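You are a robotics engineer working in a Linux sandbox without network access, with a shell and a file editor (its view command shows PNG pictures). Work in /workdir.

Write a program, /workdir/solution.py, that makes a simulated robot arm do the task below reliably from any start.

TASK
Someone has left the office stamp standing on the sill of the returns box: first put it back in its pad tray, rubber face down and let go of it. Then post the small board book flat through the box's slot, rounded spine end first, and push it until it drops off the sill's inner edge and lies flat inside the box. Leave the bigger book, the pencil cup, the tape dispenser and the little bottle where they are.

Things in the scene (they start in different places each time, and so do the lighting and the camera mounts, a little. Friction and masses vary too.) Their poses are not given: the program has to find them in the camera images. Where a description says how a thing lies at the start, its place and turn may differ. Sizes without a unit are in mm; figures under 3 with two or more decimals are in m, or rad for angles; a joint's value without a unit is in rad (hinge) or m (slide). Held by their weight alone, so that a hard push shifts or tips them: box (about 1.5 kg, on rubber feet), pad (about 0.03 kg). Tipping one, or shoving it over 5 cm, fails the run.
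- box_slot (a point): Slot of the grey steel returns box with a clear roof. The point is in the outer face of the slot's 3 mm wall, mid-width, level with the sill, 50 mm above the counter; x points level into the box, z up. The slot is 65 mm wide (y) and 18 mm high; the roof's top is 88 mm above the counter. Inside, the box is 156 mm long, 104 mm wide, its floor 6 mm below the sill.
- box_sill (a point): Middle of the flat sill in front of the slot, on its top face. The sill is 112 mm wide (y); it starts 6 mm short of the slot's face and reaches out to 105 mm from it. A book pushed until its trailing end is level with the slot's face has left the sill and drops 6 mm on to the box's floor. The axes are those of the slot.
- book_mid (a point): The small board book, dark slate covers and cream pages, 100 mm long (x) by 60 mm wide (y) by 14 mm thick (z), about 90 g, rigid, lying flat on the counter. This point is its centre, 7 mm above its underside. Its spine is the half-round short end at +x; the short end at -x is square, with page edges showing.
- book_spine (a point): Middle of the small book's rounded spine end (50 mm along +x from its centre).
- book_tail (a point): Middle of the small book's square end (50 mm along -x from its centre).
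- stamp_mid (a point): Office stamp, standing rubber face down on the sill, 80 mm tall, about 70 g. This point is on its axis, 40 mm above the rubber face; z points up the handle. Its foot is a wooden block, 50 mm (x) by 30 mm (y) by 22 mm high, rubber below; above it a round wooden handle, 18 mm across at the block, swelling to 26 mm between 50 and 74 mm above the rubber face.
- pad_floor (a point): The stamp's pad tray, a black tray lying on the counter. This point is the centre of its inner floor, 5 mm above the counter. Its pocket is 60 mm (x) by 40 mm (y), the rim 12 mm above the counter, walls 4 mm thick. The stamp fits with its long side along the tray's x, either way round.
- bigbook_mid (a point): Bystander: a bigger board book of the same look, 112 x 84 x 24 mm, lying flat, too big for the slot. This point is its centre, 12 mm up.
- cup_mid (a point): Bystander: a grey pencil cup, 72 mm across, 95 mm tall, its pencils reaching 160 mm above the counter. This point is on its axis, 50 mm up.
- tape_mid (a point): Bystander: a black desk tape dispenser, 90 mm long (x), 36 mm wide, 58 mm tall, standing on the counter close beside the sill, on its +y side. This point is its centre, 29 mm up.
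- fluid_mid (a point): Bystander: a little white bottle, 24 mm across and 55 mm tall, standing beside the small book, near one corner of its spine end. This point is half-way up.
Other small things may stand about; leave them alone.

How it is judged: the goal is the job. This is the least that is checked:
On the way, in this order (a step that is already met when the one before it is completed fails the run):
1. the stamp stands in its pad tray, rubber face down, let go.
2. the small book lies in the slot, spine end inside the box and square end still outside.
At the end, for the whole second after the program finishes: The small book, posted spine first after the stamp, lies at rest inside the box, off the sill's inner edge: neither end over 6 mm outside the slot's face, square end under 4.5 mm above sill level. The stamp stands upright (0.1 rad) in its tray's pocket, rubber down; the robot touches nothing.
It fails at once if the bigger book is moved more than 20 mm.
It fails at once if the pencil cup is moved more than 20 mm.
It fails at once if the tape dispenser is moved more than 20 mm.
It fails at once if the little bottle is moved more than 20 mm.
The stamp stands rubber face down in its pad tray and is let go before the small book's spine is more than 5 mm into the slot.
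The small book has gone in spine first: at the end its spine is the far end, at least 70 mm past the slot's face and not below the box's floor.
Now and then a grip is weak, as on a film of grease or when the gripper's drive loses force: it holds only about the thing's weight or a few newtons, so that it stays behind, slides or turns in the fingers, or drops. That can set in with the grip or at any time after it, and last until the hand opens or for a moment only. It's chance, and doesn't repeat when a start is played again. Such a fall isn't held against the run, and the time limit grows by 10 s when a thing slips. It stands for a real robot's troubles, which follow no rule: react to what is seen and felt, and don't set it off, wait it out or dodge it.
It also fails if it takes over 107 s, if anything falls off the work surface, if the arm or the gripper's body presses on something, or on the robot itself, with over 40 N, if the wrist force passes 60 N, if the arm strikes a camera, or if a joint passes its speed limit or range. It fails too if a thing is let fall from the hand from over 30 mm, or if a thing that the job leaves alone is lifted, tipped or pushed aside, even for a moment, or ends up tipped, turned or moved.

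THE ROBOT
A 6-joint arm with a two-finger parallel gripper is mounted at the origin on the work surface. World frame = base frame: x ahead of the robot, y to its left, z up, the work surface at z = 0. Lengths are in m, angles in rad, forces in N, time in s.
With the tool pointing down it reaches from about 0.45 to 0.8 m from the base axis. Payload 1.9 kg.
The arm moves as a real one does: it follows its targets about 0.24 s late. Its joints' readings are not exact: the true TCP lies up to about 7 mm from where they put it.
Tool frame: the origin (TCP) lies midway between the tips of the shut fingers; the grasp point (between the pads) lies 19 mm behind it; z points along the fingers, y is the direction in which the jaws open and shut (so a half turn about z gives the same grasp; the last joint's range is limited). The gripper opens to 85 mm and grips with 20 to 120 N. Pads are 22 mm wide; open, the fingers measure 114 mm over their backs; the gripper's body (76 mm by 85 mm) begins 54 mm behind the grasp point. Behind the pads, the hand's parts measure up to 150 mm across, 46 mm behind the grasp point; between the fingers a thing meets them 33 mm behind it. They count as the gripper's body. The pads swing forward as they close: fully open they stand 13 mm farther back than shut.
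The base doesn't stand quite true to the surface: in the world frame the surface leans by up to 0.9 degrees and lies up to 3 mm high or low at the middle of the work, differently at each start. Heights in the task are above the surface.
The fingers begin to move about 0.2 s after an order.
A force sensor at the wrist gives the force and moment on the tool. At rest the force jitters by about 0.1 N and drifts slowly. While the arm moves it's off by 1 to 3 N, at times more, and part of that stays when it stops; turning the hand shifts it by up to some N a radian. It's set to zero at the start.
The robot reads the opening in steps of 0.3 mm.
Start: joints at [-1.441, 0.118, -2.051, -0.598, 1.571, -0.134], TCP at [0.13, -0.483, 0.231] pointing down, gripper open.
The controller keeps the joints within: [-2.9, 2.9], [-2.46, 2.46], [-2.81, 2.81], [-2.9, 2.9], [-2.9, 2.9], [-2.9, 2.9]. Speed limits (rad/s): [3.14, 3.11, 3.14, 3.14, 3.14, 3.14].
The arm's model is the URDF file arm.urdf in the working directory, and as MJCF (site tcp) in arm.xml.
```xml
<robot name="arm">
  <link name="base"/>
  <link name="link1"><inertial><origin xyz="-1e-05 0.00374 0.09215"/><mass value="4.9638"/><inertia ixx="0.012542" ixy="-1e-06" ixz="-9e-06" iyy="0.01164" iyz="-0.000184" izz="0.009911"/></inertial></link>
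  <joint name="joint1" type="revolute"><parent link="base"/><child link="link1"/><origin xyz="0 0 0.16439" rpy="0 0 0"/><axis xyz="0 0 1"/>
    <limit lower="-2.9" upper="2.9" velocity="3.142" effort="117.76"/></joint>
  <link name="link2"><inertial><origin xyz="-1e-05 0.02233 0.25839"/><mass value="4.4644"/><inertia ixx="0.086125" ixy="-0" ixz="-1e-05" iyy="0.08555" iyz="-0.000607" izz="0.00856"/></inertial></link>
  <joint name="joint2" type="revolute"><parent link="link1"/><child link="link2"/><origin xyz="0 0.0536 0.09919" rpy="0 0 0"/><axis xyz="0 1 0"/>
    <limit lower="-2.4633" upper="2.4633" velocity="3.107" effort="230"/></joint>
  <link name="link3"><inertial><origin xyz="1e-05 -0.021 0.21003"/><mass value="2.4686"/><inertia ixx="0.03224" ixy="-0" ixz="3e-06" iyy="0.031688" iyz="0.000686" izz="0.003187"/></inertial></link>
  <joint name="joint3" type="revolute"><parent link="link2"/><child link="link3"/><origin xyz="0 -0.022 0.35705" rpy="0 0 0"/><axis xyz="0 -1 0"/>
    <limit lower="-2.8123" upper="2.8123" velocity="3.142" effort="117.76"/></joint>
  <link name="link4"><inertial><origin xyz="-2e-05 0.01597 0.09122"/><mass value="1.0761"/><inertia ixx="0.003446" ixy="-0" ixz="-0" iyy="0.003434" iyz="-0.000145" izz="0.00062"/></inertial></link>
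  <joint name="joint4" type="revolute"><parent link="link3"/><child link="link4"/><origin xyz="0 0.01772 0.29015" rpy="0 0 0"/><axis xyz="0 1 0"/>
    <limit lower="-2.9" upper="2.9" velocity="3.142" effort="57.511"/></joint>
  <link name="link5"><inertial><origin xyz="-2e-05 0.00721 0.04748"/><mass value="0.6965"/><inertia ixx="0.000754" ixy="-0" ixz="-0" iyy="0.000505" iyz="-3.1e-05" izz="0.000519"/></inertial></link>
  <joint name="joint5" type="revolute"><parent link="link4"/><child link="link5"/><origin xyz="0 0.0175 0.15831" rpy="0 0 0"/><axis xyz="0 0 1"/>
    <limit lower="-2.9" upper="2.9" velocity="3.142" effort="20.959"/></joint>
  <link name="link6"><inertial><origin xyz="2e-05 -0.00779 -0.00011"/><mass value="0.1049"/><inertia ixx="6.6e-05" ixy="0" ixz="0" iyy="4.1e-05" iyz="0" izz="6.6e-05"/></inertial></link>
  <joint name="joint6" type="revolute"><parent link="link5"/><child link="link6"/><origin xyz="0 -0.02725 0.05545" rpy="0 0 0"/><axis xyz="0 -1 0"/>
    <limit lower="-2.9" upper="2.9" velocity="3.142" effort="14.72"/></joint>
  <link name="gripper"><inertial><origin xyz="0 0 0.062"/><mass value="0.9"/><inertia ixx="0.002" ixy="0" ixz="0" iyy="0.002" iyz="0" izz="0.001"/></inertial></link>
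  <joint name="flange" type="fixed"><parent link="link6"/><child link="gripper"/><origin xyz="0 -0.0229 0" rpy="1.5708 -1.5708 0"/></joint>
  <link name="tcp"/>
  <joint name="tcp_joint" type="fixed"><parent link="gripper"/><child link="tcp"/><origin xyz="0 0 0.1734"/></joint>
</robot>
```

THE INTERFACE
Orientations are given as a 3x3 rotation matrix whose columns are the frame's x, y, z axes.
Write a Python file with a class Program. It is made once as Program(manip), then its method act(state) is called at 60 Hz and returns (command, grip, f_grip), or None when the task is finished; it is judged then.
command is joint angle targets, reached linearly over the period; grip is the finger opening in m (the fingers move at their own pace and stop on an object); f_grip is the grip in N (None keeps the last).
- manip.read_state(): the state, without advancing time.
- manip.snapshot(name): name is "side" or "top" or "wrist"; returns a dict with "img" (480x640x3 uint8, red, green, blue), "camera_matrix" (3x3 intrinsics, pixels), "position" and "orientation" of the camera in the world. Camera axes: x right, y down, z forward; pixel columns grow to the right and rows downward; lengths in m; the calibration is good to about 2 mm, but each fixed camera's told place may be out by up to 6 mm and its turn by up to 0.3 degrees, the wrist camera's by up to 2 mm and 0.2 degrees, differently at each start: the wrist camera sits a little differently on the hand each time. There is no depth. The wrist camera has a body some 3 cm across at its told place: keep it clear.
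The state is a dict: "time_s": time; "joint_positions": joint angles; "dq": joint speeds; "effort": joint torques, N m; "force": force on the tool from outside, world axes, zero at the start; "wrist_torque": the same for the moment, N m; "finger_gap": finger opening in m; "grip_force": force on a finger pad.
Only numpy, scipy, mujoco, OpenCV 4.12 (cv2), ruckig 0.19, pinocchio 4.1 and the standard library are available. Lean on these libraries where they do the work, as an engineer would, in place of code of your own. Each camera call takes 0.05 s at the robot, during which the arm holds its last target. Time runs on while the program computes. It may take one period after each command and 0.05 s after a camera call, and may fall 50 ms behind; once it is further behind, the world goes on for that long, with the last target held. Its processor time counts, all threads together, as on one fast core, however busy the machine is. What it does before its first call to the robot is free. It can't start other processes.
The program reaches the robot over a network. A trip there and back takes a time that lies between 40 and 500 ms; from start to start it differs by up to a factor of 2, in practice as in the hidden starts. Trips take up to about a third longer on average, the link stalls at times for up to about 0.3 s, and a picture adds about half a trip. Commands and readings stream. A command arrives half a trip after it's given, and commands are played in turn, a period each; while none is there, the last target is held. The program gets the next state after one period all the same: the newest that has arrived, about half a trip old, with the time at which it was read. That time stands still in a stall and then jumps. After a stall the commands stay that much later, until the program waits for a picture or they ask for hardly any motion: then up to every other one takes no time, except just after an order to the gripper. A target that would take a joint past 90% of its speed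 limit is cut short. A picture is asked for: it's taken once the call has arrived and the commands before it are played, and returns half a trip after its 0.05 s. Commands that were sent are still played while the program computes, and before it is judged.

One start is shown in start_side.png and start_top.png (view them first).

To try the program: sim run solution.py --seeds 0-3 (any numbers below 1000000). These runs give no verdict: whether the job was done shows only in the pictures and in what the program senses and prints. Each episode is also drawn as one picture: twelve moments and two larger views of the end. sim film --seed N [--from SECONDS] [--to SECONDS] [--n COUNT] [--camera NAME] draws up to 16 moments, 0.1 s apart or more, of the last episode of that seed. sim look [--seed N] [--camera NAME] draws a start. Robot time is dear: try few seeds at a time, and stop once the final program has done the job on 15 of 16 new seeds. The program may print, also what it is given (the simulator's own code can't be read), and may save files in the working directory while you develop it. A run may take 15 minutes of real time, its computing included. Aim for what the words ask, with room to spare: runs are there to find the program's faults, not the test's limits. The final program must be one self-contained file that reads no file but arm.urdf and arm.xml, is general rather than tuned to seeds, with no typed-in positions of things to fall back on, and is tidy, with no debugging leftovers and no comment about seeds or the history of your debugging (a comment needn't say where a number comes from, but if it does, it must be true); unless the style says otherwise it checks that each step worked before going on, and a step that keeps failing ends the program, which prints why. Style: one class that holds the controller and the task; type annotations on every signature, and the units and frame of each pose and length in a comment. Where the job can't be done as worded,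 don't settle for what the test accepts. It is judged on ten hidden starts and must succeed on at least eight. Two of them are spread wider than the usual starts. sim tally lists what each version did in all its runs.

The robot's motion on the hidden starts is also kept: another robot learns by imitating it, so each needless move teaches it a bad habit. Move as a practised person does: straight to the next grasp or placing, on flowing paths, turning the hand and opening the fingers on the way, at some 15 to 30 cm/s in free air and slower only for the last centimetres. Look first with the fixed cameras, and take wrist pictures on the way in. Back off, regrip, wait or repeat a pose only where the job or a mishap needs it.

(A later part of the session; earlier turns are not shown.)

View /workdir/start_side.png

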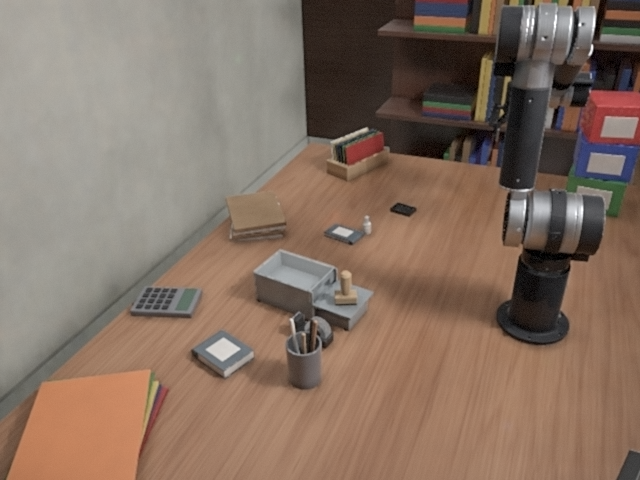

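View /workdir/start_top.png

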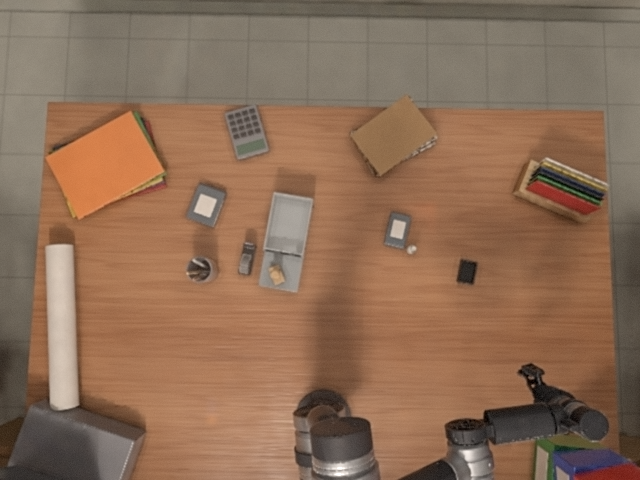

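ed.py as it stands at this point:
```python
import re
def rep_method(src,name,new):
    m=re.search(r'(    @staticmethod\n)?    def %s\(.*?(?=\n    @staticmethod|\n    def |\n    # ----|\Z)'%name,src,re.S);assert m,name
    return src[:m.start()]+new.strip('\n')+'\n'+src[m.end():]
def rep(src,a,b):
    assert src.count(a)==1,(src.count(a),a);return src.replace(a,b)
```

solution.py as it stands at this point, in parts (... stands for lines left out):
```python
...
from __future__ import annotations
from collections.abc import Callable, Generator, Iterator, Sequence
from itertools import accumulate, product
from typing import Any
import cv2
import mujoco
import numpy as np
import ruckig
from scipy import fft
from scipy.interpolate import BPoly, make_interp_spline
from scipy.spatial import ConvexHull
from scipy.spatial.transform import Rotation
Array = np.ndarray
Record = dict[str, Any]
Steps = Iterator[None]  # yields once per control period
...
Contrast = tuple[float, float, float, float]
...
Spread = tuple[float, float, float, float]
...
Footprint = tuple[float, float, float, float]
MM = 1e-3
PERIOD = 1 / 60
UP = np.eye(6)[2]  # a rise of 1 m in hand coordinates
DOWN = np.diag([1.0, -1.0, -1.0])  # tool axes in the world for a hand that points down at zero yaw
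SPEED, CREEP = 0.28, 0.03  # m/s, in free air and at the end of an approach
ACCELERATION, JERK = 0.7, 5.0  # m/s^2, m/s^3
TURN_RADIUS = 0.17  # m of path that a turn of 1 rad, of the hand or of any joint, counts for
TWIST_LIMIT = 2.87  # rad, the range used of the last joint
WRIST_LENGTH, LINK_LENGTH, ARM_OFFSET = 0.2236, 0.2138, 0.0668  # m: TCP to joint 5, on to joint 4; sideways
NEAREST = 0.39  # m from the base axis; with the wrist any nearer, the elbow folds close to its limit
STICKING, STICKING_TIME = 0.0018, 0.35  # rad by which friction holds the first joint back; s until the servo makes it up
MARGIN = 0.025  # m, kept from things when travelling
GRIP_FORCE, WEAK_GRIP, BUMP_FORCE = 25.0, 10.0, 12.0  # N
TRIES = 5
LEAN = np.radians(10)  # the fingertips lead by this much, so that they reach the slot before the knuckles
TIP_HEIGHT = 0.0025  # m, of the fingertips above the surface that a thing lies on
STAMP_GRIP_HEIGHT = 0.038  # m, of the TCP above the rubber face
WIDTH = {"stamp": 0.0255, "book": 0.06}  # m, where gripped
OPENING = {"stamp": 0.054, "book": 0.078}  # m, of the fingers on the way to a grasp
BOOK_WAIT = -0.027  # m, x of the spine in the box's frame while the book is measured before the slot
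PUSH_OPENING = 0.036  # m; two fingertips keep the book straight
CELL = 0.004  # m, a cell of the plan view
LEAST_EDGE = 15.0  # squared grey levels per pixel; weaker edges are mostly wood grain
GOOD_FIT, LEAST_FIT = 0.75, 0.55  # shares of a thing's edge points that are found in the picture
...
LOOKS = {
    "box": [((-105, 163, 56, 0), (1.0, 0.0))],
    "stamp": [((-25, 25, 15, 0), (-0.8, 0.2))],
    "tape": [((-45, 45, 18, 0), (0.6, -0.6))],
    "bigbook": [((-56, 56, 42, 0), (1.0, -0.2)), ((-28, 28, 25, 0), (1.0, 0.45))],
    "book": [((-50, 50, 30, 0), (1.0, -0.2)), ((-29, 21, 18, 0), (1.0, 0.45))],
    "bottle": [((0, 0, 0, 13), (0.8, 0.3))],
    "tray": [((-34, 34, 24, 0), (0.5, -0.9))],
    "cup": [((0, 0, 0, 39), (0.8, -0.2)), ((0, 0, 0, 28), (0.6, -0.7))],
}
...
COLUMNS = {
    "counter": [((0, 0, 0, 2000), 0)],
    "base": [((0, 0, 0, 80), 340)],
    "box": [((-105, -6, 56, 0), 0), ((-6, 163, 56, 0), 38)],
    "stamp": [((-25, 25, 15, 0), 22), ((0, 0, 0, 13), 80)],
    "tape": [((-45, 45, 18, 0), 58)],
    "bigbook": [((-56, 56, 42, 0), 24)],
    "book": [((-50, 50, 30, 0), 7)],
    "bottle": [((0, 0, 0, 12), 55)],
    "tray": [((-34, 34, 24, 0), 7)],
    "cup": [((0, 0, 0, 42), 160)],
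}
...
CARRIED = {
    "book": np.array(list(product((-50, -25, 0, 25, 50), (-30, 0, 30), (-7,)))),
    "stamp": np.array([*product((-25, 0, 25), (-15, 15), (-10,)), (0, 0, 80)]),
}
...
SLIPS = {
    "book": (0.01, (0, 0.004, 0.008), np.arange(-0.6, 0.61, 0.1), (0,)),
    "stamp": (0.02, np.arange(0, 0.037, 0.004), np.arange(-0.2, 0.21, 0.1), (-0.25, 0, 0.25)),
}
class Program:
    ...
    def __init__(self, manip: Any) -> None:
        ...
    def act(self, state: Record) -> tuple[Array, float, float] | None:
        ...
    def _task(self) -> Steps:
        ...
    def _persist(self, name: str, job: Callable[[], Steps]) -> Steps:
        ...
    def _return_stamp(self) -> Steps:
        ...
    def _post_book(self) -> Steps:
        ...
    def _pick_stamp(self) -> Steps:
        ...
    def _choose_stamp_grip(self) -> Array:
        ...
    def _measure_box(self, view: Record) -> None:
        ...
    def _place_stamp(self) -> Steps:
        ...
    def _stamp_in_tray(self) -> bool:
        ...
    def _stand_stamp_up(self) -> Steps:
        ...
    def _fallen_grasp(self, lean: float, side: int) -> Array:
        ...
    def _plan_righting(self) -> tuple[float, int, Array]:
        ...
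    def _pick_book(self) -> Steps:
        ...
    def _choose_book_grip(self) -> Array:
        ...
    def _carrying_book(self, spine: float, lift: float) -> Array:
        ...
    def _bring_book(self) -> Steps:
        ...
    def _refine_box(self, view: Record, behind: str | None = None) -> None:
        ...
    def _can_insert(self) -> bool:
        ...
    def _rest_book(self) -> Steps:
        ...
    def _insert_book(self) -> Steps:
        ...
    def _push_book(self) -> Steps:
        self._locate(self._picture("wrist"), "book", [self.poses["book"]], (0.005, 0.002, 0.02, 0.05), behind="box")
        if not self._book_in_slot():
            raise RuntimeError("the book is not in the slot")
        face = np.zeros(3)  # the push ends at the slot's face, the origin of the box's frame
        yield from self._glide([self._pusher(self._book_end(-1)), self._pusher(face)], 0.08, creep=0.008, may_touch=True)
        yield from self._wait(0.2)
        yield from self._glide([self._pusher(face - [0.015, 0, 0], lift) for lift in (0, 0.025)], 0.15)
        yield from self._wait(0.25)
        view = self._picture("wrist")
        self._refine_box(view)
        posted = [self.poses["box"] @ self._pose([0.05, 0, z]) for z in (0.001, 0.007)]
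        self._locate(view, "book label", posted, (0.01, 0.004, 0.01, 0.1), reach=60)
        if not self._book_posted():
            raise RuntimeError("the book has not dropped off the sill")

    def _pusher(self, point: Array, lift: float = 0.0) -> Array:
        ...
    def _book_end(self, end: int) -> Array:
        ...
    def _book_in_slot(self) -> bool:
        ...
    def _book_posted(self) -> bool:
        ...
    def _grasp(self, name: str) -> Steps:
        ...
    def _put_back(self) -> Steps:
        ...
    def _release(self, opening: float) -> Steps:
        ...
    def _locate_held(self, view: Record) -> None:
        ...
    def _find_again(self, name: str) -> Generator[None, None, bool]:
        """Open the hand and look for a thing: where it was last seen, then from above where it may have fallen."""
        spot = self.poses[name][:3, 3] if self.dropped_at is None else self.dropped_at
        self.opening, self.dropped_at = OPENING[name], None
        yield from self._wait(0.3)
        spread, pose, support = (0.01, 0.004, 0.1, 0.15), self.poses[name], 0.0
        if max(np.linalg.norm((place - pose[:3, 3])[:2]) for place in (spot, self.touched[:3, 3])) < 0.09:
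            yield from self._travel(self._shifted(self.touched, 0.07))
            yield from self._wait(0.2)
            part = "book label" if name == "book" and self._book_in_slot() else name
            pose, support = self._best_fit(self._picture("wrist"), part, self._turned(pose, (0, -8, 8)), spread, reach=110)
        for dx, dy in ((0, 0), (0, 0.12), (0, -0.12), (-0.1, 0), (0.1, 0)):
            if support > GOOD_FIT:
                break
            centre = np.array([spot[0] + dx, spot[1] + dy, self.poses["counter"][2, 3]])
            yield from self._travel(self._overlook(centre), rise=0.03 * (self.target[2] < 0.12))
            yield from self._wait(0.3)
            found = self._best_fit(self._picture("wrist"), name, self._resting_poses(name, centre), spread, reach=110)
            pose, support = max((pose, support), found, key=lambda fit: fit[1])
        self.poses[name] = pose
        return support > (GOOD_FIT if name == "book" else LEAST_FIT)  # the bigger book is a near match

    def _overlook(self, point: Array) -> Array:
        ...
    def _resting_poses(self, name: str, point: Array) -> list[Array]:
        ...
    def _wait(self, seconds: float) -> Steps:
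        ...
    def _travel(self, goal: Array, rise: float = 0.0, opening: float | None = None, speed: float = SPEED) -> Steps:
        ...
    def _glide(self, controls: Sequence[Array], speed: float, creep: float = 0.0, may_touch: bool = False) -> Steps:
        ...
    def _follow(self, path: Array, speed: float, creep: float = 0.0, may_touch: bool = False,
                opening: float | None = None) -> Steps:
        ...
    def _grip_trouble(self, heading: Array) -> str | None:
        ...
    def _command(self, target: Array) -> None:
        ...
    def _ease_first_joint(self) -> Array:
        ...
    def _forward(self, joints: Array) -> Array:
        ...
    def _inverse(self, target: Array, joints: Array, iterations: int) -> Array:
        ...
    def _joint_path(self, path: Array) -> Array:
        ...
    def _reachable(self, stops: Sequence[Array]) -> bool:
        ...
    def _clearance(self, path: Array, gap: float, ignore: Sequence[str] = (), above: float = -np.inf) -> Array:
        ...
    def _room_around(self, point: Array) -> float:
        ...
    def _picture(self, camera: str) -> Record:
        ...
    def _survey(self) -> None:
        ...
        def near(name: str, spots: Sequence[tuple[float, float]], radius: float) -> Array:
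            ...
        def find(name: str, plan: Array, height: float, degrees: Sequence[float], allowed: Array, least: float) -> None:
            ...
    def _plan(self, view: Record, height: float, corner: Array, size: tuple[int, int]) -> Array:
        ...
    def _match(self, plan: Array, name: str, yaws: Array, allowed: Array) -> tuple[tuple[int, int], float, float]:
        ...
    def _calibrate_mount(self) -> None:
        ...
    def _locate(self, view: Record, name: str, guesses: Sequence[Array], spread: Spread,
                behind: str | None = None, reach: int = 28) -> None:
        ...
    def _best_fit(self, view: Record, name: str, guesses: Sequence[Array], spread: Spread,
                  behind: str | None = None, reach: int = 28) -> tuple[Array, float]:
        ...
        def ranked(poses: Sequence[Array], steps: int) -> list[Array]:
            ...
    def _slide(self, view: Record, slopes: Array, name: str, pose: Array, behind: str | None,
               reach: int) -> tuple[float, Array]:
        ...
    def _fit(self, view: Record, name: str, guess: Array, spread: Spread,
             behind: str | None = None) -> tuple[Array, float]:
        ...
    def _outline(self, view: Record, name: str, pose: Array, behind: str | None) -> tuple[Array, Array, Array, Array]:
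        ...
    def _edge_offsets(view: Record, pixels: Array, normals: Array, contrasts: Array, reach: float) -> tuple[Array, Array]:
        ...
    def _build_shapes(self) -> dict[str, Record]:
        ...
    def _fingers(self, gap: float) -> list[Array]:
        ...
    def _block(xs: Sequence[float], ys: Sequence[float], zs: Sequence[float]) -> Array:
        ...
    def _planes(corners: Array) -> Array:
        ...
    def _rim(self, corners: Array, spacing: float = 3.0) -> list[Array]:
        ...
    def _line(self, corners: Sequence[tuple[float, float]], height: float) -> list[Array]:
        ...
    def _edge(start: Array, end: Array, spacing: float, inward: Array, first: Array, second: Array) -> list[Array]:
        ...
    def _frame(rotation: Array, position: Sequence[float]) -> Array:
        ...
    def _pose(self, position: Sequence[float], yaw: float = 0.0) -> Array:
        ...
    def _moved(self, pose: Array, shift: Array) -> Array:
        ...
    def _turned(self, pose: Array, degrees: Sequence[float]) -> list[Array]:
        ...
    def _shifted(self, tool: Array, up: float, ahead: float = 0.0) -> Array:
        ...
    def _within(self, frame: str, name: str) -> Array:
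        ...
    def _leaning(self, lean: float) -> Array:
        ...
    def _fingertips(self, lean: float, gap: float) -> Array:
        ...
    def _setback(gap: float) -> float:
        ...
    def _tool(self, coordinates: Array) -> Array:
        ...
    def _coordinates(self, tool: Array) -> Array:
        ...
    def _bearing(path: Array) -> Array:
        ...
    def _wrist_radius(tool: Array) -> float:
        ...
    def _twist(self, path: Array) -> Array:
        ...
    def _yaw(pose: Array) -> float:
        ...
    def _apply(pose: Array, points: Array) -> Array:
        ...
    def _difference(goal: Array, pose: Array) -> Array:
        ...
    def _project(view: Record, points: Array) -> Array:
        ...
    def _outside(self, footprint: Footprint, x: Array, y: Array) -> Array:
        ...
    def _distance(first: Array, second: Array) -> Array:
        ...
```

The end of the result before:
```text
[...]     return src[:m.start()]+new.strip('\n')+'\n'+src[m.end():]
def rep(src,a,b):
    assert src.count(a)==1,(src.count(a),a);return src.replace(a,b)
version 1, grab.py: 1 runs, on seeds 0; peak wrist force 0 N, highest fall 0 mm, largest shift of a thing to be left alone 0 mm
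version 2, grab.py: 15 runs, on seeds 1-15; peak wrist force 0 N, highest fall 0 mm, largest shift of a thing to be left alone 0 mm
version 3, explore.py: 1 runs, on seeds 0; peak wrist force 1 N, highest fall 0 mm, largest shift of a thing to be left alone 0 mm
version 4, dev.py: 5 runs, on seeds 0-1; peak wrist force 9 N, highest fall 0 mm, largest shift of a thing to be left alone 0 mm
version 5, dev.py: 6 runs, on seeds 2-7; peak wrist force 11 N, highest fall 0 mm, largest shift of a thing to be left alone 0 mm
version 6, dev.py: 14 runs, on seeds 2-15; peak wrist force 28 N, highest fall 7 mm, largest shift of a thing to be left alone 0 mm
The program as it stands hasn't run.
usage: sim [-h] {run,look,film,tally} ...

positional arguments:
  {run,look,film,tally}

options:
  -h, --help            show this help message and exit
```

```bash
cd /workdir && sed -n 255,303p solution.py; echo ......; sed -n 726,847p solution.py
```

```bash
cd /workdir && cat mock.py; cat tl.py; cat mv.py; ls; ls rec
```

```text
        return bool(stamp[2, 2] > np.cos(0.08) and (np.abs(corners) < [0.0315, 0.0215, 0.0045]).all())

    def _stand_stamp_up(self) -> Steps:
        """Take a fallen stamp by its handle with a slanting hand, and stand it on a free spot."""
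        lean, side, stand = self._plan_righting()
        grasp = self._fallen_grasp(lean, side)
        yield from self._travel(self._shifted(grasp, 0.05), opening=OPENING["stamp"], speed=0.2)
        yield from self._wait(0.2)
        self._locate(self._picture("wrist"), "stamp", [self.poses["stamp"]], (0.005, 0.003, 0.03, 0.05))
        grasp = self._fallen_grasp(lean, side)
        yield from self._glide([self._shifted(grasp, 0.03), grasp], 0.08, creep=0.008, may_touch=True)
        yield from self._grasp("stamp")
        seat = stand @ np.linalg.inv(self.in_hand)
        try:
            yield from self._travel(self._shifted(seat, 0.03), rise=0.03, speed=0.2)
            yield from self._glide([self._shifted(seat, 0.001)], CREEP, may_touch=True)
        except RuntimeError:
            self.grip_failing = bool(self.held)
            raise
        yield from self._release(OPENING["stamp"])
        yield from self._glide([self._shifted(self._tool(self.target), 0.06)], 0.15)

    def _fallen_grasp(self, lean: float, side: int) -> Array:
        """Tool pose on a fallen stamp's handle, fingers slanting towards its foot, camera on top if side is 1."""
        stamp = self.poses["stamp"]
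        heading = np.arctan2(-side * stamp[1, 2], -side * stamp[0, 2])
        surface = self._apply(stamp, np.array([0, 0, 0.06])) - [0, 0, 0.0145]  # under the handle's swell
        slant = (0.0135 - TIP_HEIGHT - 0.011 * np.sin(lean)) * np.tan(lean)
        return (self._pose(surface, heading) @ self._pose([side * slant, 0, 0.001])
                @ self._fingertips(side * lean, WIDTH["stamp"]))

    def _plan_righting(self) -> tuple[float, int, Array]:
        """The lean and side for _fallen_grasp, and the pose to stand the stamp in."""
        here, level = self.poses["stamp"][:2, 3], self.poses["counter"][2, 3]
        stands = [self._pose([r * np.cos(a), r * np.sin(a), level], yaw) for r, a, yaw in
                  product((0.44, 0.5, 0.56), np.arange(-1, 1.01, 0.1), np.radians(range(0, 360, 30)))]
        stands = np.array([stand for stand in stands if self._room_around(stand[:3, 3]) > 0.06])
        options = []
        for lean, side in product(np.radians((12, 22, 32, 45, 58)), (1, -1)):
            grasp = self._fallen_grasp(lean, side)
            pick = self._coordinates(grasp)
            if abs(self._twist(pick[None])[0]) > 2.8 or not self._reachable([pick + 0.05 * UP, pick]):
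                continue
            places = np.array([self._coordinates(tool) for tool in stands @ np.linalg.inv(self.poses["stamp"]) @ grasp])
            crowding = np.maximum(0.015 - self._clearance(np.vstack([pick, places]), OPENING["stamp"], ("stamp",)), 0).sum(axis=1)
            costs = (500 * (crowding[0] + crowding[1:]) + 8 * np.linalg.norm(stands[:, :2, 3] - here, axis=1)
                     + 0.5 * (np.abs(places[:, 3] - pick[3]) + abs(pick[3] - self.target[3])) + 3 * (lean - np.pi / 4) ** 2)
            options += [(cost, lean, side, stand, pick, place) for cost, stand, place in zip(costs, stands, places)
                        if abs(place[4]) < 1.45 and abs(self._twist(place[None])[0]) < 2.8 and self._wrist_radius(self._tool(place)) > 0.5]
......
        if self._within("book", "bottle")[0, 3] < 0:  # the bottle stands at the spine's end
            self.poses["book"] = self.poses["book"] @ self._pose([0, 0, 0], np.pi)
        find("tray", low, 0.005, range(0, 180, 12), free, 0.4)
        find("cup", high, 0.0, [0], free, 0.2)

    def _plan(self, view: Record, height: float, corner: Array, size: tuple[int, int]) -> Array:
        """(Greyness, log brightness) against the counter, on a level grid at a height; columns go along world x."""
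        grid = np.array([[CELL, 0, corner[0]], [0, CELL, corner[1]], [0, 0, height], [0, 0, 1]])
        plan = cv2.warpPerspective(cv2.GaussianBlur(view["colour"], (0, 0), 0.6),
                                   view["matrix"] @ np.linalg.inv(view["pose"])[:3] @ grid, size,
                                   flags=cv2.INTER_LINEAR | cv2.WARP_INVERSE_MAP, borderMode=cv2.BORDER_REPLICATE)
        brightness, warmth = plan[..., 0], plan[..., 1] / (plan[..., 0] + 10)
        around = cv2.resize(cv2.medianBlur(np.clip(brightness[::3, ::3], 1, 255).astype(np.uint8), 21), size)
        return np.dstack([np.clip((0.8 - warmth / np.median(warmth)) / 0.6, 0, 1),
                          np.clip(np.log((brightness + 1) / around), -1, 0.5)])

    def _match(self, plan: Array, name: str, yaws: Array, allowed: Array) -> tuple[tuple[int, int], float, float]:
        """The allowed cell and the yaw where a thing's look has the least squared error, and a score of at most 1."""
        footprint = x0, x1, half, radius = LOOKS[name][0][0]
        n = int((np.hypot(max(-x0, x1), half) + radius + 16) * MM / CELL) + 1
        left, top, width, height = cv2.boundingRect(allowed.astype(np.uint8))
        layers = np.pad(np.dstack([plan, (plan ** 2).sum(axis=2)]), ((n, n), (n, n), (0, 0)))
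        window = layers[top:top + height + 2 * n, left:left + width + 2 * n].transpose(2, 0, 1)
        shape = [fft.next_fast_len(side, real=True) for side in window.shape[1:]]
        spectrum = fft.rfft2(window.astype(np.float32), shape)
        v, u = np.mgrid[n:-n - 1:-1, n:-n - 1:-1] * CELL / MM
        scores = []
        for yaw in yaws:
            x, y = u * np.cos(yaw) + v * np.sin(yaw), v * np.cos(yaw) - u * np.sin(yaw)
            look = np.zeros((2, *x.shape))
            for patch, colour in LOOKS[name]:
                look += np.clip(0.5 - self._outside(patch, x, y) / 6, 0, 1) * (np.reshape(colour, (2, 1, 1)) - look)
            kernel = np.array([*2 * look, -1.0 * (self._outside(footprint, x, y) < 14)]) / (look ** 2).sum()
            score = fft.irfft2((fft.rfft2(kernel.astype(np.float32), shape) * spectrum).sum(axis=0), shape)
            scores.append(score[2 * n:2 * n + height, 2 * n:2 * n + width])
        scores = np.where(allowed[top:top + height, left:left + width], scores, -1e3)
        best, row, column = np.unravel_index(scores.argmax(), scores.shape)
        return (top + row, left + column), yaws[best], scores[best, row, column]

    # ---- Measuring poses from the edges in a wrist picture ----

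    def _calibrate_mount(self) -> None:
        """Correct the wrist camera's place on the hand from where it sees the open pads."""
        view = self._picture("wrist")
        view["tool"], view["fingers"] = self._forward(self.state["joint_positions"]), []
        self.told_mount = self.mount = np.linalg.inv(view["tool"]) @ view["pose"]
        seen, support = self._fit(view, "pads", view["tool"], (0.002, 0.002, 1e-5, 1e-5))
        offset = (np.linalg.inv(view["tool"]) @ seen)[:3, 3]  # tool frame
        if support > GOOD_FIT and np.linalg.norm(offset) < 0.003:
            self.mount = self._moved(self.told_mount, -offset)

    def _locate(self, view: Record, name: str, guesses: Sequence[Array], spread: Spread,
                behind: str | None = None, reach: int = 28) -> None:
        """Set a thing's pose from a picture. The name may go on to say which part of the thing to look for."""
        pose, support = self._best_fit(view, name, guesses, spread, behind, reach)
        if support < LEAST_FIT:
            raise RuntimeError(f"the wrist camera does not show the {name} where it should be")
        self.poses[name.split()[0]] = pose

    def _best_fit(self, view: Record, name: str, guesses: Sequence[Array], spread: Spread,
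                  behind: str | None = None, reach: int = 28) -> tuple[Array, float]:
        """Slide each guessed pose to its best place in the picture, then fit the likeliest. See _fit."""
        small = cv2.pyrDown(view["colour"])
        slopes = np.stack([cv2.Sobel(small, -1, 1, 0, scale=0.25), cv2.Sobel(small, -1, 0, 1, scale=0.25)], axis=2)
        slopes /= 10 + np.hypot(slopes[:, :, :1], slopes[:, :, 1:])
        slopes = np.pad(slopes.reshape(*small.shape[:2], 6), ((reach, reach), (reach, reach), (0, 0)))

        def ranked(poses: Sequence[Array], steps: int) -> list[Array]:
            slid = [self._slide(view, slopes, name, pose, behind, steps) for pose in poses]
            return [pose for _, pose in sorted(slid, key=lambda entry: -entry[0])]

        likely = ranked(guesses, reach)
        if reach > 40:  # a long slide changes the perspective
            likely = ranked([turned for pose in likely[:10] for turned in self._turned(pose, (-5, 0, 5))], 10)
        best = guesses[0], 0.0
        for guess in likely[:8] + list(guesses[:1]):
            best = max(best, self._fit(view, name, guess, spread, behind), key=lambda fit: fit[1])
            if best[1] > 0.93:
                break
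        return best

    def _slide(self, view: Record, slopes: Array, name: str, pose: Array, behind: str | None,
               reach: int) -> tuple[float, Array]:
        """Shift a pose level, by up to reach half-size pixels, to where most slopes agree with its outline."""
        points, pixels, normals, contrasts = (rows[::2] for rows in self._outline(view, name, pose, behind))
        if len(points) < 8:
            return -np.inf, pose
        first = (len(slopes) - len(view["colour"]) // 2) // 2 - reach  # the slopes are padded all round
        votes = np.zeros((2 * reach + 1,) * 2, np.float32)
        for (u, v), normal, contrast in zip(np.rint(pixels / 2).astype(int) + first, normals, contrasts):
            votes += slopes[v:v + len(votes), u:u + len(votes)] @ np.float32(np.outer(normal, contrast[:3]).ravel())
        _, best, _, spot = cv2.minMaxLoc(votes)
        middle, eye = self._apply(pose, points.mean(axis=0)), view["pose"][:3, 3]
        pixel = self._project(view, middle) + 2 * (np.array(spot) - reach)
        ray = view["pose"][:3, :3] @ np.linalg.solve(view["matrix"], [*pixel, 1])
        return best / len(points), self._moved(pose, eye + ray * (middle[2] - eye[2]) / ray[2] - middle)

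    def _fit(self, view: Record, name: str, guess: Array, spread: Spread,
             behind: str | None = None) -> tuple[Array, float]:
        """The pose near a guess whose outline best fits the picture, and the share of its edge points found.

        behind names a thing that may hide part of it.
        """
        prior = np.diag(np.repeat(spread, [2, 1, 2, 1]) ** -2.0)
        pose = guess
        for reach in (9.0, 5.0, 2.5):  # pixels
            points, pixels, normals, contrasts = self._outline(view, name, pose, behind)
            if len(points) < 20:
                return guess, 0.0
            offsets, found = self._edge_offsets(view, pixels, normals, contrasts, reach)
            wanted = (normals * pixels).sum(axis=1) + offsets
            for scale in reach / np.arange(2, 6):  # robust Gauss-Newton steps
                world = self._apply(pose, points)
                nudged = (self._project(view, world + 1e-5 * np.eye(4, 3)[:, None]) * normals).sum(axis=2)
                error, slope = wanted - nudged[3], (nudged[:3] - nudged[3]).T / 1e-5
                jacobian = np.c_[slope, np.cross(world - pose[:3, 3], slope)]
                weighted = jacobian.T * found / (1 + (error / scale) ** 2) ** 2
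                step = np.linalg.solve(weighted @ jacobian + prior, weighted @ error + prior @ self._difference(guess, pose))
                pose = self._frame(Rotation.from_rotvec(step[3:]).as_matrix() @ pose[:3, :3], pose[:3, 3] + step[:3])
        return pose, float(np.mean(found & (np.abs(error) < 1.5)))

    def _outline(self, view: Record, name: str, pose: Array, behind: str | None) -> tuple[Array, Array, Array, Array]:
```

```text
import numpy as np,solution as S,sys,io,contextlib,time,traceback
from scipy.spatial.transform import Rotation as Ro
from dev import show
class Mock(S.Program):
    def __init__(s,seed,fault=None,wide=1.):
        s.rng=np.random.default_rng(seed);s.fault=fault;s.wide=wide
        s.st=dict(time_s=0,joint_positions=np.array([-1.441,.118,-2.051,-.598,1.571,-.134]),force=np.zeros(3),finger_gap=.085,grip_force=0.)
        s.hold=None;super().__init__(s)
    def read_state(s): return s.st
    def _survey(s):
        u=s.rng.uniform;T={};w=s.wide
        T['box']=s._pose([u(.57-.1*w,.57+.1*w),u(-.12,.12)*w,.05],u(-.35,.35)*w);T['stamp']=T['box']@s._pose([u(-.075,-.05),u(-.02,.02),0],u(-3,3));T['tape']=T['box']@s._pose([-.04,.105,-.05])
        s.poses.update(T)
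        for n,z,(sg,far) in zip(('book','tray','cup','bigbook'),(.007,.005,0,0),s.rng.permutation([(1,0),(1,1),(-1,0),(-1,1)])):
            for i in range(999):
                P=s._pose([u(.5,.7) if far else u(.3,.52),sg*u(.22,.42),z],u(-3.14,3.14))
                if .42<np.hypot(*P[:2,3])<.76 and s._room_around(P[:3,3])>(.09 if n=='book' else .065): break
            T[n]=s.poses[n]=P
            if n=='book': T['bottle']=s.poses['bottle']=P@s._pose([.047,.052,-.007])
        s.T=T
    def _calibrate_mount(s):
        s.mount=s.told_mount=s._frame([[0,-.9501,-.312],[1,0,0],[0,-.312,.9501]],[.0796,-.0177,-.1415])
    def _picture(s,c): s.npic+=1;return dict(tool=s._forward(s.joints))
    npic=0
    def _fit(s,v,n,*a,**k): return s.T[n].copy(),1.
    def _best_fit(s,v,n,g,*a,**k):
        n=n.split()[0];T=s.T[n].copy()
        if n in('tray','stamp') and T[:3,0]@g[0][:3,0]<0: T=s.T[n]=T@s._pose([0,0,0],np.pi)
        return T,1.
    def run(s):
        gap=.085;s.minroom=1;s.qs=[];s.where='';t0=None;s.xs=[]
        for i in range(60*107):
            r=s.act(s.st)
            if r is None: break
            q,g,_=r;tool=s._forward(q);gap+=np.clip(g-gap,-.002,.002);f=0.
            if s.hold and g>0: s.hold=None
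            if not s.hold and g==0:
                for n,c in(('stamp',[0,0,.055,1]),('book',[0,0,0,1])):
                    if np.linalg.norm((s.T[n]@c)[:3]-tool[:3,3])<.035 and S.WIDTH[n]-.003<gap<=S.WIDTH[n]: s.hold=n;s.rel=np.linalg.inv(tool)@s.T[n];t0=i
            if s.hold:
                gap=S.WIDTH[s.hold];f=25.;s.T[s.hold]=tool@s.rel
                if s.fault and s.fault[0]==s.hold:
                    if s.fault[1]=='weak' and i-t0>=s.fault[2]:
                        f=3.;s.was=True
                    elif s.fault[1]=='drop' and i-t0>=s.fault[2]:
                        n=s.hold;s.hold=None;s.fault=None
                        for k in range(200):
                            c=np.r_[tool[:2,3]+s.rng.normal(size=2)*.001*(30+k),0]
                            if s._room_around(c)>.055 and .42<np.hypot(*c[:2])<.75: break
                        R=s._resting_poses(n,c)[:90 if n=='stamp' else 30];s.T[n]=R[s.rng.integers(len(R))];gap=S.WIDTH[n]-.004
            elif getattr(s,'was',0): s.fault=None;s.was=False
            if not s.hold and s.opening==S.PUSH_OPENING and gap<.04:
                tip=(np.linalg.inv(s.T['box'])@tool)[:3,3];b=np.linalg.inv(s.T['box'])@s.T['book']
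                if tip[2]<.01 and tip[0]+.011>b[0,3]-.05: x=tip[0]+.061;s.T['book']=s.T['box']@s._pose([x,0,.001 if x>.044 else .007])
            s.st=dict(time_s=i/60,joint_positions=q.copy(),force=np.zeros(3),finger_gap=gap,grip_force=f);s.qs.append(q.copy());s.xs.append(s.target.copy())
            if i%4==0:
                keep=s.poses;s.poses={**s.poses,**s.T}
                for n in('cup','bottle','tape','bigbook','base','counter'):
                    c=s._clearance(s.target[None],gap,[k for k in s.poses if k!=n]).min()
                    if c<s.minroom and not(n=='bottle' and c>.004) and not(n=='counter' and (c>-.001 or s.held)): s.minroom=c;s.where=f'{n}@{i/60:.1f}'
                s.poses=keep
        s.qs=np.array(s.qs);s.xs=np.array(s.xs);return i/60
if __name__=='__main__':
    a,b=map(int,sys.argv[1].split('-'));fault=eval(sys.argv[2]);bad=0;ts=[]
    for seed in range(a,b):
        m=Mock(seed,fault,1.3 if seed%2 else 1.);o=io.StringIO()
        with contextlib.redirect_stdout(o):
            try: t=m.run()
            except Exception: print(traceback.format_exc()[-600:]);continue_=1;t=0;m.qs=np.zeros((2,6));m.xs=m.qs
        v=abs(np.diff(m.qs,axis=0)).max()*60;txt=o.getvalue();ts.append(t)
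        if 'Done' not in txt or v>2.3 or m.minroom<.008 or abs(m.qs[:,5]).max()>2.885 or m.qs[:,2].min()<-2.7 or m.qs[:,2].max()>-.3 or (not fault and 'At' in txt):
            bad+=1;print(seed,f't {t:.0f} v {v:.2f} room {m.minroom*1000:.0f} {m.where} q6 {abs(m.qs[:,5]).max():.3f} q3 {m.qs[:,2].min():.2f} {m.qs[:,2].max():.2f}',txt[-250:].replace('\n',' | '))
    print(fault,'flagged',bad,'of',b-a,'time',np.percentile(ts,[0,50,100]).round(1))
import sys,pickle,numpy as np
from common import fk
r=pickle.load(open(f'rec/{sys.argv[1]}.pkl','rb'));a,b,n=(float(x) for x in sys.argv[2:5]) if len(sys.argv)>2 else (0,999,0)
np.set_printoptions(precision=1,suppress=True);last=None
for i,(st,x,g,nm) in enumerate(r['log']):
    if a<=st['time_s']<=b and (nm!=last or (n and i%n==0)):
        print(f"{st['time_s']:.2f}",x[:3]*1000,np.degrees(x[3:]),(fk(st['joint_positions'])[0]-x[:3])*1000,'F',st['force'],f"gap {st['finger_gap']*1000:.1f} {g*1000:.0f} {st['grip_force']:.1f}",nm)
    last=nm
from rv import *
p=blank();ims=[];s=1.5
for a in sys.argv[1:]:
    n,k=a.split(':');k=int(k);r=loadrec(n);v=r['views'][k];im=cv2.resize(v['img'],None,fx=s,fy=s,interpolation=cv2.INTER_CUBIC)
    for f in r['fits']:
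        if f['k']==k: p.poses=f['poses'];print(a,round(v['t'],1),f['name'],round(f['q'],2),'|',show(f['pose']),'| guess',show(f['guess']));overlay(p,im,v,f['name'],f['pose'],f['behind'],s)
    ims.append(im)
if len(ims)%2: ims.append(ims[0]*0)
cv2.imwrite('out/z.png',np.vstack([np.hstack(ims[i:i+2]) for i in range(0,len(ims),2)])[...,::-1])
arm.urdf
arm.xml
common.py
data
dev.py
ed.py
explore.py
go.sh
grab.py
mock.py
mv.py
out
pics
rec
rv.py
solution.py
start_side.png
start_top.png
t1.py
t2.py
t3.py
t4.py
t5.py
t6.py
t7.py
tl.py
v1.py
v2.py
01964.pkl
17642.pkl
22340.pkl
29430.pkl
30371.pkl
35398.pkl
36465.pkl
46087.pkl
49616.pkl
61211.pkl
68620.pkl
73549.pkl
76887.pkl
91228.pkl
94698.pkl
95238.pkl
```

```bash
cd /workdir && cp solution.py v3.py && python - <<'E'
from ed import *
s=open('solution.py').read()
s=rep(s,"""        face = np.zeros(3)  # the push ends at the slot's face, the origin of the box's frame
        yield from self._glide([self._pusher(self._book_end(-1)), self._pusher(face)], 0.08, creep=0.008, may_touch=True)
        yield from self._wait(0.2)
        yield from self._glide([self._pusher(face - [0.015, 0, 0], lift) for lift in (0, 0.025)], 0.15)
""","""        end = np.array([0.001, 0, 0])  # box's frame; the fingertips are rounded, so they stop just short of the wall
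        yield from self._glide([self._pusher(self._book_end(-1)), self._pusher(end)], 0.08, creep=0.008, may_touch=True)
        yield from self._wait(0.2)
        yield from self._glide([self._pusher(end - [0.015, 0, 0], lift) for lift in (0, 0.025)], 0.15)
""")
s=rep(s,"[0.0315, 0.0215, 0.0045]","[0.0315, 0.0215, 0.0055]")
s=rep(s,"""        self.poses[name] = pose
        return support >""","""        level = pose[2, 2] > np.cos(0.05)  # a lesser tilt is the fit's error
        self.poses[name] = self._pose(pose[:3, 3], self._yaw(pose)) if level else pose
        return support >""")
open('solution.py','w').write(s)
E
python mock.py 0-30 None; python mock.py 0-20 "('stamp','drop',90)"; python mock.py 0-20 "('book','drop',90)"
```

```bash
cd /workdir && sim film --seed 14 --from 12 --to 24 --n 12; python tl.py 94698 0 99 0 | cut -c1-200 | head -60
```

```text
29 t 22 v 1.58 room 2 cup@11.7 q6 2.185 q3 -2.69 -1.14 Done: the stamp stands in its tray and the book lies in the box. | 
None flagged 1 of 30 time [16.8 20.5 23.1]
6 t 39 v 1.96 room 5 tape@13.1 q6 2.587 q3 -2.45 -1.32 At 6.3 s: the stamp slipped from the fingers. | Done: the stamp stands in its tray and the book lies in the box. | 
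10 t 27 v 1.27 room 5 cup@12.0 q6 2.586 q3 -2.18 -1.23 At 6.2 s: the stamp slipped from the fingers. | Done: the stamp stands in its tray and the book lies in the box. | 
16 t 11 v 1.57 room 26 tape@5.6 q6 2.368 q3 -2.20 -1.12 s: the fallen stamp lies where the hand cannot stand it up. | At 10.4 s: the fallen stamp lies where the hand cannot stand it up. | At 11.0 s: the fallen stamp lies where the hand cannot stand it up. | Stopped: the stamp is not in its place after 5 tries. | 
('stamp', 'drop', 90) flagged 3 of 20 time [11.  34.1 39.4]
('book', 'drop', 90) flagged 0 of 20 time [23.3 27.1 29.3]
```

```text
picture: /workdir/pics/part_0_14.png
0.00 [ 130.4 -482.4  230.8] [-74.9   0.1   0. ] [-0. -0. -0.] F [0. 0. 0.] gap 85.3 85 0.0 _persist/_return_stamp/_pick_stamp/_travel/_follow
3.83 [504.  36. 160.] [-58.   0.   0.] [ -7.5 -21.4  25.9] F [-1.1  1.2 -0.8] gap 54.1 54 0.0 _persist/_return_stamp/_pick_stamp/_wait
3.91 [504.  36. 160.] [-58.   0.   0.] [ -3.8 -10.8  18.2] F [-0.6  1.5 -0.2] gap 54.1 54 0.0 _persist/_return_stamp/_pick_stamp/_glide/_follow
5.38 [510.   35.1  88.7] [-54.    0.4   1.1] [-0.4  1.6  9.9] F [-0.  -0.1  0.2] gap 54.1 0 0.0 _persist/_return_stamp/_pick_stamp/_grasp
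5.94 [510.   35.1  88.7] [-54.    0.4   1.1] [ 0.2 -0.1  0.4] F [-0.6  0.   1.5] gap 25.2 0 25.5 _persist/_return_stamp/_place_stamp/_travel/_follow
8.14 [ 511.3 -280.7   94.2] [-137.    0.    0.] [-0.8 23.2 21. ] F [-1.2 -0.4  1.2] gap 25.2 0 25.4 _persist/_return_stamp/_place_stamp/_wait
8.22 [ 511.3 -280.7   94.2] [-137.   -0.    0.] [-1.2 13.2 14.3] F [ 0.4 -1.1  0. ] gap 25.2 0 25.4 _persist/_return_stamp/_place_stamp/_glide/_follow
9.62 [ 498.3 -303.4   41.6] [-136.6   -0.5    0.7] [0.1 0.5 9.7] F [-0.6 -0.4 -0.7] gap 25.2 0 25.4 _persist/_return_stamp/_place_stamp/_release/_wait
10.03 [ 498.3 -303.4   41.6] [-136.6   -0.5    0.7] [0.1 0.  0.6] F [ 0.6 -0.5 -0.3] gap 25.2 54 25.4 _persist/_return_stamp/_place_stamp/_wait
10.15 [ 498.3 -303.4   41.6] [-136.6   -0.5    0.7] [ 0.1 -0.1  0.5] F [ 0.1 -0.5  0.5] gap 33.5 54 0.0 _persist/_post_book/_pick_book/_travel/_follow
11.99 [ 382.4 -355.4   70.6] [-204.  -10.    0.] [16.2  6.2  8.9] F [-1.9 -2.2  0.8] gap 78.0 78 0.0 _persist/_post_book/_pick_book/_wait
12.07 [ 382.4 -355.4   70.6] [-204.  -10.   -0.] [8.9 2.8 6.7] F [-1.3 -0.8 -0. ] gap 78.0 78 0.0 _persist/_post_book/_pick_book/_glide/_follow
13.46 [ 379.6 -360.8   -5.5] [-203.2  -10.    -0.2] [-0.4  0.7 10. ] F [-0.2 -1.1 -0.1] gap 78.0 0 0.0 _persist/_post_book/_pick_book/_grasp
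13.97 [ 379.6 -360.8   -5.5] [-203.2  -10.    -0.2] [-0.1  0.3  0.4] F [-1.9 -0.1  5.7] gap 59.1 0 26.6 _persist/_post_book/_bring_book/_travel/_follow
17.27 [498.6  31.6  70. ] [-18.3 -10.4   1.2] [ -4.5 -16.9  23.4] F [-2.1  0.9 -0.2] gap 59.1 0 27.1 _persist/_post_book/_bring_book/_wait
17.44 [498.6  31.6  70. ] [-18.3 -10.4   1.2] [-2.  -6.7  8.2] F [-1.3 -0.2 -1.8] gap 59.1 0 27.1 _persist/_post_book/_insert_book/_insert_book/_glide/_follow
19.04 [542.2  16.6  51.4] [-18.  -11.5   1.2] [-11.7   3.5   0.4] F [-0.6 -0.6 -1.2] gap 59.1 0 27.1 _persist/_post_book/_insert_book/_insert_book/_release/_wait
19.44 [542.2  16.6  51.4] [-18.  -11.5   1.2] [-0.7 -0.3  0. ] F [-0.8  0.1 -0.7] gap 59.1 72 27.1 _persist/_post_book/_insert_book/_insert_book/_glide/_follow
20.27 [476.1  37.8  56.1] [-18.1 -10.3   1.1] [ 27.4 -10.   -4.2] F [-0.7  1.   1. ] gap 72.0 36 0.0 _persist/_post_book/_insert_book/_insert_book/_wait
20.47 [476.1  37.8  56.1] [-18.1 -10.3   1.1] [ 6.8 -3.3 -2.6] F [-0.6  0.4 -0.1] gap 72.0 36 0.0 _persist/_post_book/_push_book/_glide/_follow
22.29 [559.8  10.7  54.6] [-18.1 -10.3   1.1] [-9.5  3.  -0. ] F [-0.2  0.5  0.7] gap 35.9 36 0.1 _persist/_post_book/_push_book/_wait
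22.49 [559.8  10.7  54.6] [-18.1 -10.3   1.1] [-3.2  1.  -0.1] F [-0.3  0.2  0.2] gap 35.9 36 0.2 _persist/_post_book/_push_book/_glide/_follow
23.10 [545.3  14.9  79.5] [-18.1 -10.3   1.1] [  6.   -3.  -22.7] F [-1.1 -0.2 -0.7] gap 35.9 36 0.0 _persist/_post_book/_push_book/_wait
23.34 [545.3  14.9  79.5] [-18.1 -10.3   1.1] [ 2.1 -0.5 -2.8] F [-1.2  0.3 -0.2] gap 35.9 36 0.0
```

View /workdir/pics/part_0_14.png

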